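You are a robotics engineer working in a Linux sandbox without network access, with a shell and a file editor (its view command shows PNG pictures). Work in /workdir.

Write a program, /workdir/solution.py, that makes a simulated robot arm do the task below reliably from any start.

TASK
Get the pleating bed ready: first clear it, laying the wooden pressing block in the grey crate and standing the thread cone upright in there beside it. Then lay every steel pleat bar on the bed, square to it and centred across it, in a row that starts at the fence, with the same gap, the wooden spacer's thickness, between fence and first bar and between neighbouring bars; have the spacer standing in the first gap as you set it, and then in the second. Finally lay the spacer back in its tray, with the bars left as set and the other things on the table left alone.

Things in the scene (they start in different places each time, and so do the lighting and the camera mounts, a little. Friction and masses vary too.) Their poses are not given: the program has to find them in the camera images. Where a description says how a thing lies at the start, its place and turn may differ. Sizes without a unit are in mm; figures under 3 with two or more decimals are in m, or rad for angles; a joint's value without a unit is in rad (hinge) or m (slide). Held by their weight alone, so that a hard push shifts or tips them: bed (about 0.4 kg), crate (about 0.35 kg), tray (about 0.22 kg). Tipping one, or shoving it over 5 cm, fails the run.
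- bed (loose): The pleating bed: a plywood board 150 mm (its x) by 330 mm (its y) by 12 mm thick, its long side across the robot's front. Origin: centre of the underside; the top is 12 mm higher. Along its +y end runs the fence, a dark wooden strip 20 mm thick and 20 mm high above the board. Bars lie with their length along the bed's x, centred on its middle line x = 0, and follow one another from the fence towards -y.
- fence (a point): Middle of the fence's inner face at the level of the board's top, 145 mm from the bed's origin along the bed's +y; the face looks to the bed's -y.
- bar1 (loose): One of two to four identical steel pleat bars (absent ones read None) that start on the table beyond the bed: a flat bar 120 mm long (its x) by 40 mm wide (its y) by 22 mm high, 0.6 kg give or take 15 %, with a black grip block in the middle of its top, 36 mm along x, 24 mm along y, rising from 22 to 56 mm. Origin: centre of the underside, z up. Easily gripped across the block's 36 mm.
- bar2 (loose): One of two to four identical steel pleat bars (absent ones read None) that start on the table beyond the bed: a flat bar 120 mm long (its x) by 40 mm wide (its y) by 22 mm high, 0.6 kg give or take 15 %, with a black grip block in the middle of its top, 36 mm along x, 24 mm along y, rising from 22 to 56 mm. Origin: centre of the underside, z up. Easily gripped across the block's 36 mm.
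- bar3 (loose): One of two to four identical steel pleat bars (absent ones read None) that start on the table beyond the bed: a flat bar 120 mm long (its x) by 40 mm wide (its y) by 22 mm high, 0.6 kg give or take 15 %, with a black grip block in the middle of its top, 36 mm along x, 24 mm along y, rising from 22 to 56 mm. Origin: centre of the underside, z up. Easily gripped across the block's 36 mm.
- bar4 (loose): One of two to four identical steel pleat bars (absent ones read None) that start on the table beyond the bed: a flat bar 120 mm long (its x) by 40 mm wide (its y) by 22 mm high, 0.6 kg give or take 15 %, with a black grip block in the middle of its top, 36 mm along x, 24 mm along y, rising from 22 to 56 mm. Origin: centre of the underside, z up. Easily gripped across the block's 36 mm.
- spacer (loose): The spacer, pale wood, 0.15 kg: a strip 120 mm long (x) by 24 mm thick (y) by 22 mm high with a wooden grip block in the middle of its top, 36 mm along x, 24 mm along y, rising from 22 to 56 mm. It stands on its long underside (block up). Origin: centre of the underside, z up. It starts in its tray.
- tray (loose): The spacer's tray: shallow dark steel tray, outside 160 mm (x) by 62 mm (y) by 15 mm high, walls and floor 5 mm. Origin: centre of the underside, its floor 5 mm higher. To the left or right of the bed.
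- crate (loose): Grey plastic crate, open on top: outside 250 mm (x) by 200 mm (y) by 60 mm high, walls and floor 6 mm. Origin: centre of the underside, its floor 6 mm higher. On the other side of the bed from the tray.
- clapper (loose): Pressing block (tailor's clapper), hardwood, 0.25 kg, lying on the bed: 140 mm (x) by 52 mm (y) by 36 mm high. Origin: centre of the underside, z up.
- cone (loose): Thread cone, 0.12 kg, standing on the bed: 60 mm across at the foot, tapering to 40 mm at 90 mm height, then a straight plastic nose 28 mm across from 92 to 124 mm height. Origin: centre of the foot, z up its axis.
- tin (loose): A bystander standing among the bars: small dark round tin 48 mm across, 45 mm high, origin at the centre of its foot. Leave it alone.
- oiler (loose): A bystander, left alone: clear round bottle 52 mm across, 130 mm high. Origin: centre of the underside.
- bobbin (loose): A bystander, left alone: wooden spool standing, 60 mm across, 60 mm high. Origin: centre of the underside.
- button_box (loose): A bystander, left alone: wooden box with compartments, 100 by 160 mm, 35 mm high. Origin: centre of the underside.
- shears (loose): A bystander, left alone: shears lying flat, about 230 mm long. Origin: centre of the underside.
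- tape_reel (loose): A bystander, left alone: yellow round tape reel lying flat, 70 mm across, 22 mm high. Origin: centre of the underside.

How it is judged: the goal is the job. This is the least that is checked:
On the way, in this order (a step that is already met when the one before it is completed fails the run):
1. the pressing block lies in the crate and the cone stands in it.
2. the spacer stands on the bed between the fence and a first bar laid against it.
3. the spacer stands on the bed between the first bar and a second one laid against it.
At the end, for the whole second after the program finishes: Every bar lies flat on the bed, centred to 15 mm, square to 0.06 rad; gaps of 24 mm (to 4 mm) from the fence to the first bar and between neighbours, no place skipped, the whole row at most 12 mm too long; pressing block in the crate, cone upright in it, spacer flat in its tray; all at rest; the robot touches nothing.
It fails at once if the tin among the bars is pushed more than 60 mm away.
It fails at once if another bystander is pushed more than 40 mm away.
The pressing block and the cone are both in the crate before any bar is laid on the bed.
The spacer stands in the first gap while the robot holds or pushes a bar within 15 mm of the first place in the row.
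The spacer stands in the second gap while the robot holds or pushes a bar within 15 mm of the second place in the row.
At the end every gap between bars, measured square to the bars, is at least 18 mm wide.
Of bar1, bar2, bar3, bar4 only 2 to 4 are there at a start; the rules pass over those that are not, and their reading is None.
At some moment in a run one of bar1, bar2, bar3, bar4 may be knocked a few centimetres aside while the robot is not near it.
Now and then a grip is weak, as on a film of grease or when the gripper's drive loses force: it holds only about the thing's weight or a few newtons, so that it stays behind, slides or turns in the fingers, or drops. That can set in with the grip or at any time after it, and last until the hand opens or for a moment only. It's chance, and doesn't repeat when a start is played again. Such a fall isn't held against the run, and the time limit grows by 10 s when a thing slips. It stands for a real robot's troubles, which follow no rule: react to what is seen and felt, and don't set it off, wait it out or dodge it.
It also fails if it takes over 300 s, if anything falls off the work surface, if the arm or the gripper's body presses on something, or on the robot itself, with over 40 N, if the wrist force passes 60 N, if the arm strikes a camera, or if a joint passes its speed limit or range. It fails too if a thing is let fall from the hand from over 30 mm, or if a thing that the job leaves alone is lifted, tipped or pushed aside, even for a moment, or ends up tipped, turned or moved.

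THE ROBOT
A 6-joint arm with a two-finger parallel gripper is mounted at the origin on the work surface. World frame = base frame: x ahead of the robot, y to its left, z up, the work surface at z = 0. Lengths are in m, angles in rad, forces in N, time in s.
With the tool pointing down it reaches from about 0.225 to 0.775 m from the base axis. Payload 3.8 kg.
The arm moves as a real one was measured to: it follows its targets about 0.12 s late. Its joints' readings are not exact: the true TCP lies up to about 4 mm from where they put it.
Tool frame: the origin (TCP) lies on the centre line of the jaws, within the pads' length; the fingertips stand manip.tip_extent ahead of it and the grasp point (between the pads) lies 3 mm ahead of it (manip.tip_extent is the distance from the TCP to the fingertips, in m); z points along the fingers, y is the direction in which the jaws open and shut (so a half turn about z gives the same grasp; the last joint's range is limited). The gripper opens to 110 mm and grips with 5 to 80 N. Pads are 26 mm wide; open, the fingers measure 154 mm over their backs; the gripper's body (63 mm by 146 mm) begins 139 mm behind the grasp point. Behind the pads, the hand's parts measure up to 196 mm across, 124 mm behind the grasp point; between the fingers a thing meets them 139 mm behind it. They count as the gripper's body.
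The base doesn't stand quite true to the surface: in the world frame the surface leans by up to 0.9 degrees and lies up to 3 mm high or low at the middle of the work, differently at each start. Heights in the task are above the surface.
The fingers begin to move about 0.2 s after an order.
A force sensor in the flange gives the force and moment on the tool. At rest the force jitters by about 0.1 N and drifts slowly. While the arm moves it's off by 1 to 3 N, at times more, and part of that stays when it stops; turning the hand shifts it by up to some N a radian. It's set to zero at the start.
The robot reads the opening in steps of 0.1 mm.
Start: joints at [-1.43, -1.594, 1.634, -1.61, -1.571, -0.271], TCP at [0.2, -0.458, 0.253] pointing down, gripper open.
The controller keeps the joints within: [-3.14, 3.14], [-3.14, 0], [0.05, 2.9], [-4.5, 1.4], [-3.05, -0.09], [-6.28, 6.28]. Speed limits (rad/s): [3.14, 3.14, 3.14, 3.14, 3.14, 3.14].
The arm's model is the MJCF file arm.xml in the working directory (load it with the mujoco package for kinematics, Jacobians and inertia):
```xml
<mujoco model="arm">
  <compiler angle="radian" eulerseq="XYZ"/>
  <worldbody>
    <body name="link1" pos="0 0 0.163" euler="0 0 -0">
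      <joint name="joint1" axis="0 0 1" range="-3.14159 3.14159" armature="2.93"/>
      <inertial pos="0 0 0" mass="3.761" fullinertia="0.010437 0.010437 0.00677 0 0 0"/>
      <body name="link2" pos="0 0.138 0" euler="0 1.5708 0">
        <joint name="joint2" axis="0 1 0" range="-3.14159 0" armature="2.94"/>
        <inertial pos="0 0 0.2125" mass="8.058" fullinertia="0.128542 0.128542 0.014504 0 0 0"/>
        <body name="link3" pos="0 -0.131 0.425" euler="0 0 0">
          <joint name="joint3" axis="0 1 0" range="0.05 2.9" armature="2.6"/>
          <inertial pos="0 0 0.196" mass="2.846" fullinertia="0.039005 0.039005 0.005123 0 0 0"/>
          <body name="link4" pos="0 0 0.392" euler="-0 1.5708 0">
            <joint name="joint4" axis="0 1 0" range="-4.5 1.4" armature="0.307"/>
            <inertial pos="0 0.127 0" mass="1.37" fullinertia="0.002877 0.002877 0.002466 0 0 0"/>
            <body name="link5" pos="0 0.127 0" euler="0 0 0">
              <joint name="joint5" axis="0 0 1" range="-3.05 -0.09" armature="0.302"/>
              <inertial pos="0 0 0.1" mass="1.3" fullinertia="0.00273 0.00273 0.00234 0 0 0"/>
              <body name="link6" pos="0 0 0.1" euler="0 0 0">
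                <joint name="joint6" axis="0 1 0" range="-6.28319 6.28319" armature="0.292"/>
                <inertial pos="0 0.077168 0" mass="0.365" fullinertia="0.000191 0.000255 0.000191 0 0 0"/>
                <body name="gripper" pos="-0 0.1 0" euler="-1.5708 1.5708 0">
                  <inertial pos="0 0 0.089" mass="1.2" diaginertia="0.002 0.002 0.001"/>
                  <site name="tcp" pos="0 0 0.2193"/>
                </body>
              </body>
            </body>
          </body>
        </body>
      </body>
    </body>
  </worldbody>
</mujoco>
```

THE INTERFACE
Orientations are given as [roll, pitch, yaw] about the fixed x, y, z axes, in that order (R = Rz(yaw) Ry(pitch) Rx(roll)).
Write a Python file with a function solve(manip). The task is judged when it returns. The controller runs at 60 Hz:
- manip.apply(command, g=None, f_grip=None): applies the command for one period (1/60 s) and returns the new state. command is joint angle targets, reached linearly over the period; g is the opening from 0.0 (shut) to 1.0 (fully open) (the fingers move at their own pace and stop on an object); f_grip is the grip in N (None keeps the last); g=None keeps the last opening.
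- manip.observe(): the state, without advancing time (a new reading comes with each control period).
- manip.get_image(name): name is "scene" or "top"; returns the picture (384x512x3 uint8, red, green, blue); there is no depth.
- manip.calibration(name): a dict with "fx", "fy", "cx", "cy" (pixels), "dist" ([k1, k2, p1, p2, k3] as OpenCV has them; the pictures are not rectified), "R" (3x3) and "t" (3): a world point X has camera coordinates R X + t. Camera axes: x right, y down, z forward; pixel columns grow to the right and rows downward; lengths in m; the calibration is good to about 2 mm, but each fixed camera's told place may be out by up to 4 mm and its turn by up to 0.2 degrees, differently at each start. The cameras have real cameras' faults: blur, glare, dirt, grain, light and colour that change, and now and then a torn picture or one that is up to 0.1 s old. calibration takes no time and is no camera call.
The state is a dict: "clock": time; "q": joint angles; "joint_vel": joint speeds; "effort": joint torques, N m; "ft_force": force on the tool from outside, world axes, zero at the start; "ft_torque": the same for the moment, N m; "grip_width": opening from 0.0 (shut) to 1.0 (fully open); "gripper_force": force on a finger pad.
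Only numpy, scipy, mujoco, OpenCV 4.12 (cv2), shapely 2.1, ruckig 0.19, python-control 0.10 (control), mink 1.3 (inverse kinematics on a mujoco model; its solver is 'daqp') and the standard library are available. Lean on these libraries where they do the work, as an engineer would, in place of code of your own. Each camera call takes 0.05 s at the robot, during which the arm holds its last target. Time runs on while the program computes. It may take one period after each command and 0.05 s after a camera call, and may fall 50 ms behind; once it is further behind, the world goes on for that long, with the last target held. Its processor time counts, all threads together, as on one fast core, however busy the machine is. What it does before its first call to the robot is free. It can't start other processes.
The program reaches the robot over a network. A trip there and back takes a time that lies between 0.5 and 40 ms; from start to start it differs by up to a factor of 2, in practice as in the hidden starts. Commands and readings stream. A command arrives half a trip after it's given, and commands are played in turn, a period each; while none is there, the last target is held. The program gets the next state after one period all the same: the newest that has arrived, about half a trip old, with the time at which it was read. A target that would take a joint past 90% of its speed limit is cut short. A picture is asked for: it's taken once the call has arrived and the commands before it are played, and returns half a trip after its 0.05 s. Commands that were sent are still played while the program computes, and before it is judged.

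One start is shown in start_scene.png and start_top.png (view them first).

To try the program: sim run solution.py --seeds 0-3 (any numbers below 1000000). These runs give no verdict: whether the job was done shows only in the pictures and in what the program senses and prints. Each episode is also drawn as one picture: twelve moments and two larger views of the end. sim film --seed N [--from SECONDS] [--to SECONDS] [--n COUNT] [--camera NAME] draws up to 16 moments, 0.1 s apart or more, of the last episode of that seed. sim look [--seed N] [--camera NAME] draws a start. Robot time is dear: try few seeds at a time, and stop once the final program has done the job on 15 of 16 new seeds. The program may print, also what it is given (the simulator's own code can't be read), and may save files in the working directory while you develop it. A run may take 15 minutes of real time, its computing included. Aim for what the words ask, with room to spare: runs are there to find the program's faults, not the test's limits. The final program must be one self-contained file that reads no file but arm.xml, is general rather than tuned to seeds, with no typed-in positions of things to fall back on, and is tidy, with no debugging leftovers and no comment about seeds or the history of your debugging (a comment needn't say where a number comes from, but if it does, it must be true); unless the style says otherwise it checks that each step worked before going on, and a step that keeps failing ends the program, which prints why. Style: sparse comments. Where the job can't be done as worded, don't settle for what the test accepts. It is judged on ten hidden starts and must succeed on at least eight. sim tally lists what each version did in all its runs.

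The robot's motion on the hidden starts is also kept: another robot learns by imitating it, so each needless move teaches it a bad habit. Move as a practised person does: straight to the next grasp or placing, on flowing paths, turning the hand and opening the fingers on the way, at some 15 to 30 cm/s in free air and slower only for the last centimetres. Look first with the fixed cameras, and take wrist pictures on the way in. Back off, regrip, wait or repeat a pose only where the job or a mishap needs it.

View /workdir/start_scene.png

View /workdir/start_top.png

```bash
cd /workdir; ls -la; cat arm.xml | head -5; sim --help; sim run --help; sim look --help; sim film --help; nproc; python -V
```

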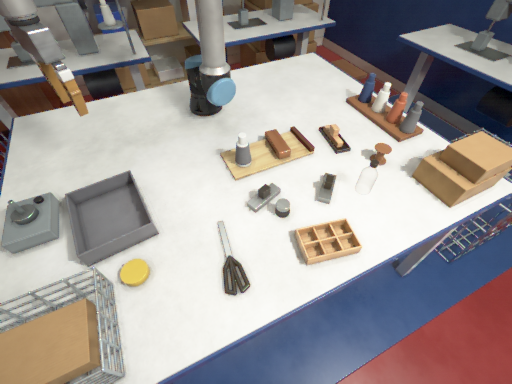

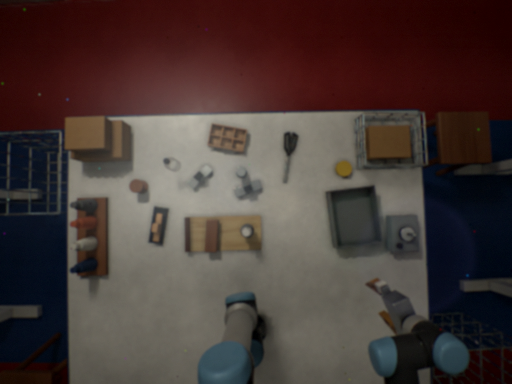

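```text
total 484
drwxr-xr-x  3 agent agent   4096 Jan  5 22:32 .
drwxr-xr-x 23 root  root    4096 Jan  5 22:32 ..
-rw-r--r--  1 agent agent   1907 Jan  1  1970 arm.xml
drwxr-xr-x  2 agent agent   4096 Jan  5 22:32 pics
-rw-r--r--  1 agent agent 255249 Jan  1  1970 start_scene.png
-rw-r--r--  1 agent agent 219263 Jan  1  1970 start_top.png
<mujoco model="arm">
  <compiler angle="radian" eulerseq="XYZ"/>
  <worldbody>
    <body name="link1" pos="0 0 0.163" euler="0 0 -0">
      <joint name="joint1" axis="0 0 1" range="-3.14159 3.14159" armature="2.93"/>
usage: sim [-h] {run,look,film,tally} ...

positional arguments:
  {run,look,film,tally}

options:
  -h, --help            show this help message and exit
usage: sim run [-h] [--seeds SEEDS] [--film] program

positional arguments:
  program

options:
  -h, --help     show this help message and exit
  --seeds SEEDS
  --film
usage: sim look [-h] [--seed SEED] [--camera CAMERA]

options:
  -h, --help       show this help message and exit
  --seed SEED
  --camera CAMERA
usage: sim film [-h] [--seed SEED] [--from START] [--to STOP] [--n N]
                [--camera CAMERA]

options:
  -h, --help       show this help message and exit
  --seed SEED
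  --from START
  --to STOP
  --n N
  --camera CAMERA
4
Python 3.13.15
```

```bash
cd /workdir; mkdir -p data; cat > grab.py <<'E'
import numpy as np, pickle, time, os
def solve(manip):
    d={'cal':{n:manip.calibration(n) for n in('scene','top')},'tip':manip.tip_extent,'s':manip.observe()}
    d['im']={n:[manip.get_image(n) for _ in range(5)] for n in('scene','top')}
    k=len(os.listdir('/workdir/data'))
    name='/workdir/data/g_%d_%d.pkl'%(time.time_ns(),os.getpid())
    pickle.dump(d,open(name,'wb'))
    print(name,d['cal'],d['tip'],d['s'],manip.observe()['clock'],[a for a in dir(manip) if a[0]!='_'])
E
time sim run grab.py --seeds 0-1; ls pics data; sim tally
```

```bash
cd /workdir; time sim look --seed 2; ls pics
```

```text
seed 0: ran (1.98 s)
  peaks (forces smoothed over 0.04 s; joint_speed as a share of its limit): {'wrist_N': 0.03, 'joint_speed': 0.0}
  printed:
    /workdir/data/g_1799188428878450565_925.pkl {'scene': {'fx': 263.6088888888889, 'fy': 263.6088888888889, 'cx': 255.5, 'cy': 191.5, 'dist': array([-0.0091,  0.0116,  0.    ,  0.    ,  0.    ]), 'R': array([[ 0.4247049 ,  0.90527375,  0.01025588],
           [ 0.69777687, -0.32009891, -0.6408152 ],
           [-0.57683029,  0.27931367, -0.76762666]]), 't': array([-0.20798069, -0.39468255,  1.25485445])}, 'top': {'fx': 267.4285714285714, 'fy': 267.4285714285714, 'cx': 257.1, 'cy': 196.29999999999998, 'dist': array([-0.0298,  0.    ,  0.    ,  0.    ,  0.    ]), 'R': array([[-0.00593095, -0.99996412, -0.00604837],
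           [-0.99684136,  0.00639124, -0.07916091],
           [ 0.07919673,  0.00555976, -0.9968435 ]]), 't': array([-0.05332071,  0.59315002,  1.13766408])}} 0.022 {'clock': 0.0, 'q': array([-1.430304, -1.594296,  1.6338  , -1.610304, -1.5708  , -0.271308]), 'joint_vel': array([ 1.49371525e-03, -8.01183503e-04, -3.74266439e-03, -5.61304855e-04,
           -2.90675678e-03, -3.37867319e-05]), 'effort': array([-1.42893665e-01, -2.29798721e+01, -2.45976595e+01, -2.84834094e+00,
           -7.48798487e-03,  4.28326527e-03]), 'ft_force': array([0., 0., 0.]), 'ft_torque': array([-7.62501714e-05, -1.07286427e-03,  6.48986756e-04]), 'gripper_force': 0.0, 'grip_width': 0.9999999999999999} 0.675 ['MotionError', 'apply', 'calibration', 'get_image', 'observe', 'tip_extent']
seed 1: ran (2.0 s)
  peaks (forces smoothed over 0.04 s; joint_speed as a share of its limit): {'wrist_N': 0.03, 'joint_speed': 0.0}
  printed:
    /workdir/data/g_1799188429518939309_926.pkl {'scene': {'fx': 263.6088888888889, 'fy': 263.6088888888889, 'cx': 255.5, 'cy': 191.5, 'dist': array([-0.0091,  0.0116,  0.    ,  0.    ,  0.    ]), 'R': array([[ 4.64181478e-01,  8.85740115e-01, -6.56686069e-05],
           [ 6.52948597e-01, -3.42234714e-01, -6.75672650e-01],
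           [-5.98492845e-01,  3.13591851e-01, -7.37201781e-01]]), 't': array([-0.24016029, -0.36858254,  1.24564203])}, 'top': {'fx': 267.4285714285714, 'fy': 267.4285714285714, 'cx': 257.1, 'cy': 196.29999999999998, 'dist': array([-0.0298,  0.    ,  0.    ,  0.    ,  0.    ]), 'R': array([[-2.02031209e-02, -9.99795892e-01, -9.28845507e-05],
           [-9.96853983e-01,  2.01507946e-02, -7.66556117e-02],
           [ 7.66418373e-02, -1.45609025e-03, -9.97057626e-01]]), 't': array([-0.03254023,  0.59185976,  1.1598166 ])}} 0.022 {'clock': 0.0, 'q': array([-1.430304, -1.594296,  1.6338  , -1.610304, -1.5708  , -0.271296]), 'joint_vel': array([-0.00022504,  0.00085319, -0.00195958, -0.00098737,  0.00368195,
            0.00226348]), 'effort': array([ 2.94064228e-01, -2.33118269e+01, -2.45658826e+01, -2.82702141e+00,
            3.92125539e-02,  9.85828124e-03]), 'ft_force': array([0., 0., 0.]), 'ft_torque': array([0.01243511, 0.00828959, 0.00468569]), 'gripper_force': 0.0, 'grip_width': 0.9999999999999999} 0.6917 ['MotionError', 'apply', 'calibration', 'get_image', 'observe', 'tip_extent']
2 run
data:
g_1799188428878450565_925.pkl
g_1799188429518939309_926.pkl

pics:
version 1, grab.py: 2 runs, on seeds 0-1; peak wrist force 0 N, highest fall 0 mm, largest shift of a thing to be left alone 0 mm
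The program as it stands hasn't run.

real	0m6.891s
user	0m0.027s
sys	0m0.027s
```

```text
picture: /workdir/pics/look_1.png
look_1.png

real	0m2.817s
user	0m0.036s
sys	0m0.016s
```

```bash
cd /workdir; sed -i 's/^    print(name.*/    print(name)/' grab.py; sim run grab.py --seeds 2-15 | grep -E "seed|pkl" > log; cat log | head -6
python - <<'E'
import re,os,glob
f=sorted(glob.glob('data/g_*'))[:2]
os.rename(f[0],'data/s0.pkl');os.rename(f[1],'data/s1.pkl')
t=open('log').read()
for s,p in re.findall(r'seed (\d+):.*?\n\s+(\S+pkl)',t): os.rename(p,f'data/s{s}.pkl')
import pickle,cv2,numpy as np
for n in('top','scene'):
  for k in range(2):
    ims=[pickle.load(open(f'data/s{s}.pkl','rb'))['im'][n][0] for s in range(8*k,8*k+8)]
    if n=='top': ims=[cv2.resize(i[90:330,50:450],None,fx=1.6,fy=1.6,interpolation=cv2.INTER_CUBIC) for i in ims]
    ims.append(ims[0]*0)
    cv2.imwrite(f'pics/m_{n}{k}.png',np.vstack([np.hstack(ims[i:i+3]) for i in(0,3,6)])[...,::-1])
E
```

View /workdir/pics/look_1.png

View /workdir/pics/m_top0.png

View /workdir/pics/m_scene0.png

View /workdir/pics/m_top1.png

View /workdir/pics/m_scene1.png

```text
seed 2: ran (2.07 s)
    /workdir/data/g_1799188445726729729_1942.pkl
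seed 3: ran (1.99 s)
    /workdir/data/g_1799188446414048265_1943.pkl
seed 4: ran (2.0 s)
    /workdir/data/g_1799188447241073825_1946.pkl
```

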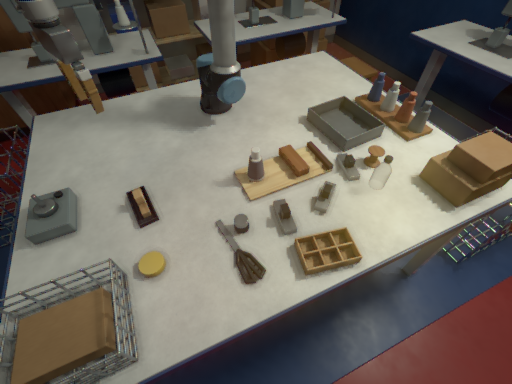

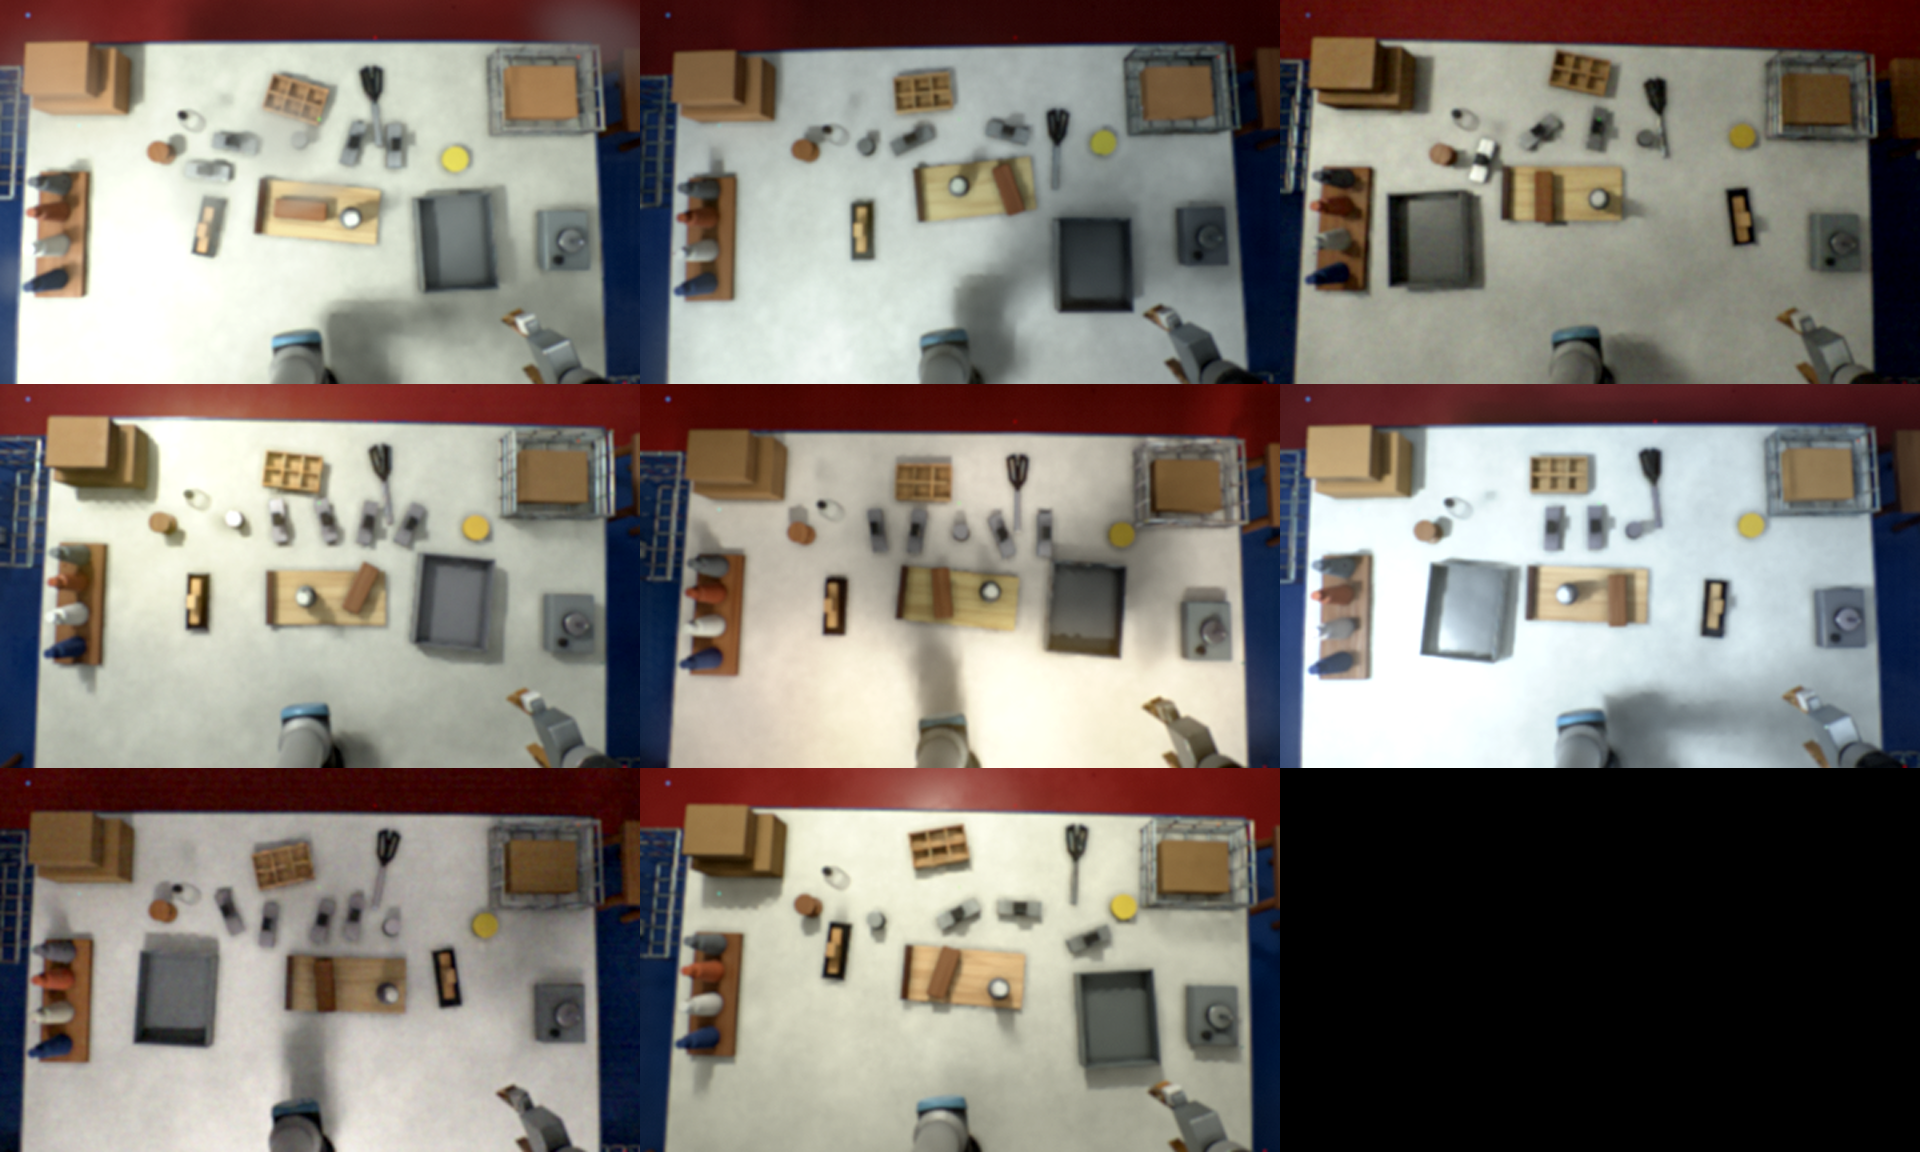

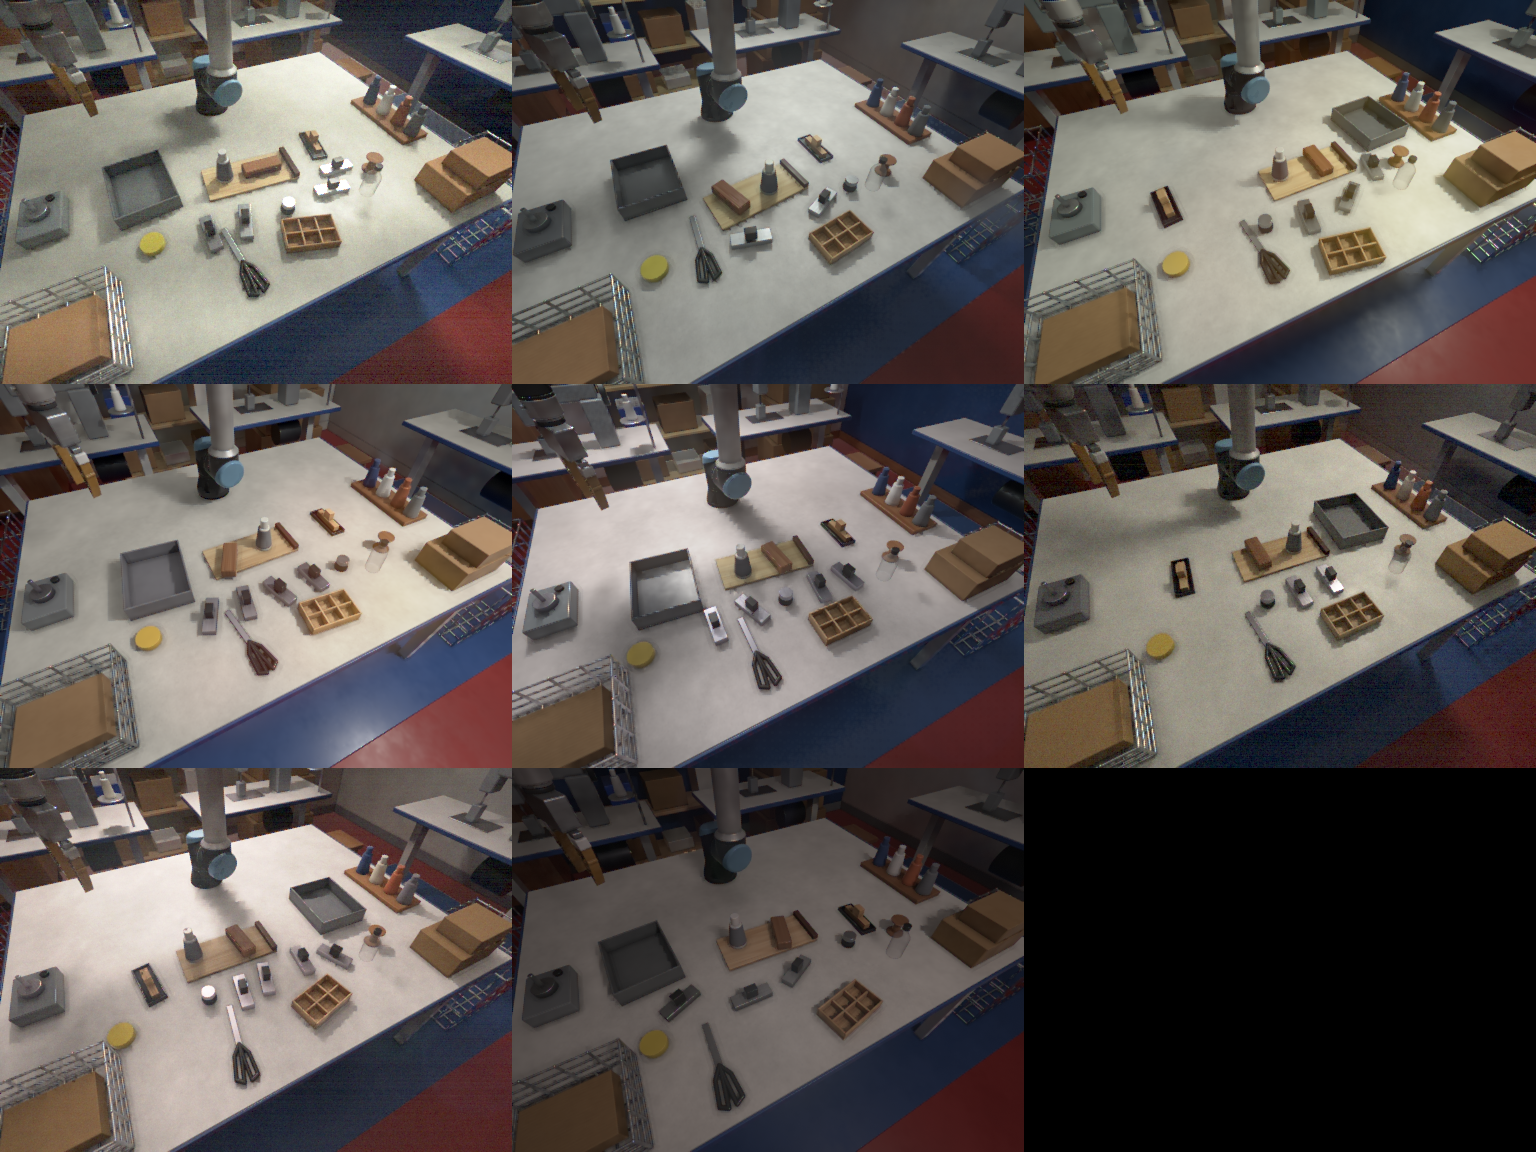

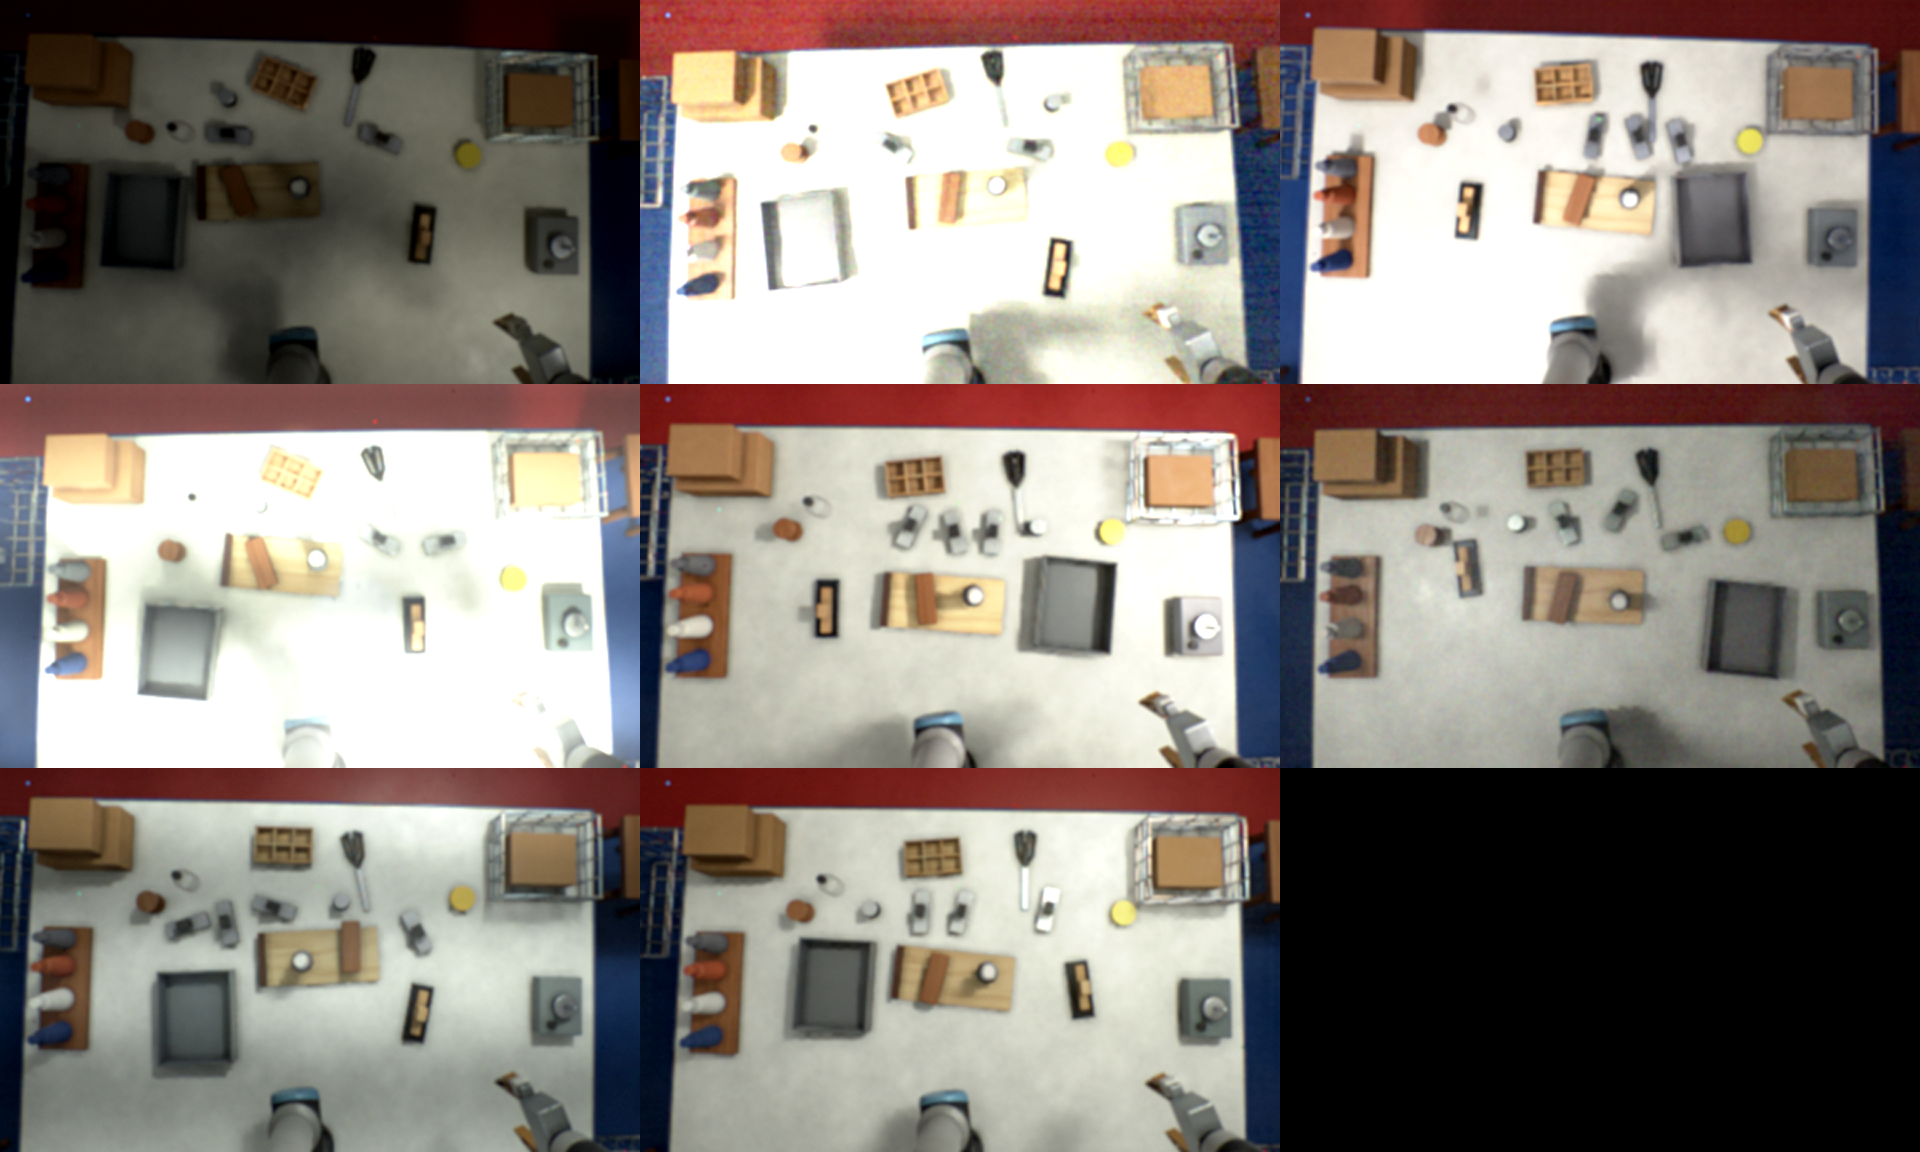

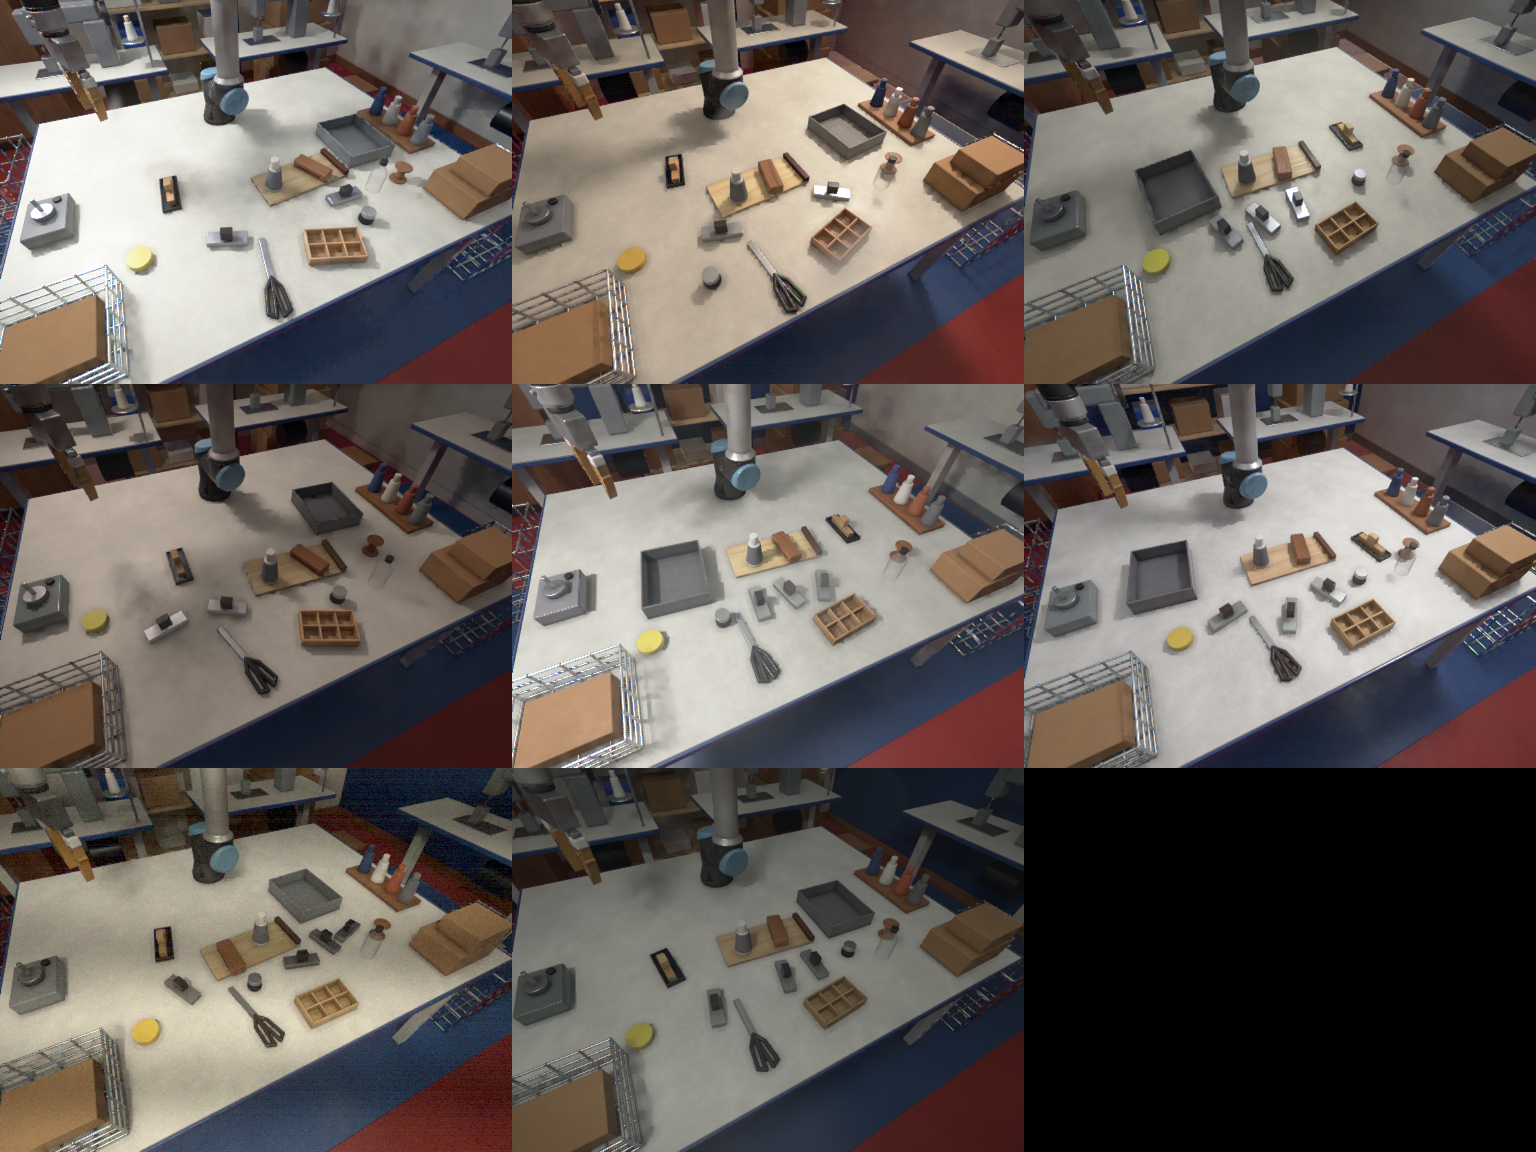

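```bash
cd /workdir; ls . data; python - <<'E'
import pickle,cv2,numpy as np
rows=[]
for s in (0,9,11,4):
    d=pickle.load(open(f'data/s{s}.pkl','rb'))
    t=np.median(d['im']['top'],0).astype(np.uint8)[140:280,110:380]
    c=np.median(d['im']['scene'],0).astype(np.uint8)[120:260,110:380]
    rows.append(cv2.resize(np.hstack([t,c]),None,fx=3.5,fy=3.5,interpolation=cv2.INTER_CUBIC))
    for n in('top','scene'):
        k=d['cal'][n];print(s,n,-k['R'].T@k['t'],[round(i.mean(),1) for i in d['im'][n]])
cv2.imwrite('pics/z.png',np.vstack(rows)[...,::-1])
E
```

View /workdir/pics/z.png

```text
.:
arm.xml
data
grab.py
log
pics
start_scene.png
start_top.png

data:
s0.pkl
s1.pkl
s10.pkl
s11.pkl
s12.pkl
s13.pkl
s14.pkl
s15.pkl
s2.pkl
s3.pkl
s4.pkl
s5.pkl
s6.pkl
s7.pkl
s8.pkl
s9.pkl
0 top [ 0.50086096 -0.06343491  1.18070484] [np.float64(115.6), np.float64(115.6), np.float64(115.6), np.float64(115.6), np.float64(115.6)]
0 scene [ 1.08756882 -0.288556    0.71247418] [np.float64(118.4), np.float64(116.5), np.float64(118.5), np.float64(112.7), np.float64(111.3)]
9 top [ 0.50573261 -0.03846548  1.20455407] [np.float64(155.8), np.float64(155.7), np.float64(155.8), np.float64(155.9), np.float64(155.9)]
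9 scene [ 1.10302982 -0.27299808  0.68087891] [np.float64(113.6), np.float64(116.1), np.float64(116.1), np.float64(116.1), np.float64(116.1)]
11 top [ 0.48549297 -0.04526152  1.20726331] [np.float64(176.8), np.float64(177.5), np.float64(177.3), np.float64(176.4), np.float64(178.2)]
11 scene [ 1.07840476 -0.263279    0.69977517] [np.float64(84.4), np.float64(84.4), np.float64(84.5), np.float64(89.0), np.float64(87.2)]
4 top [ 0.49681187 -0.05337651  1.20886078] [np.float64(99.3), np.float64(99.1), np.float64(99.4), np.float64(99.1), np.float64(99.3)]
4 scene [ 1.10984554 -0.26640685  0.69771429] [np.float64(100.9), np.float64(99.8), np.float64(100.9), np.float64(96.8), np.float64(100.7)]
```

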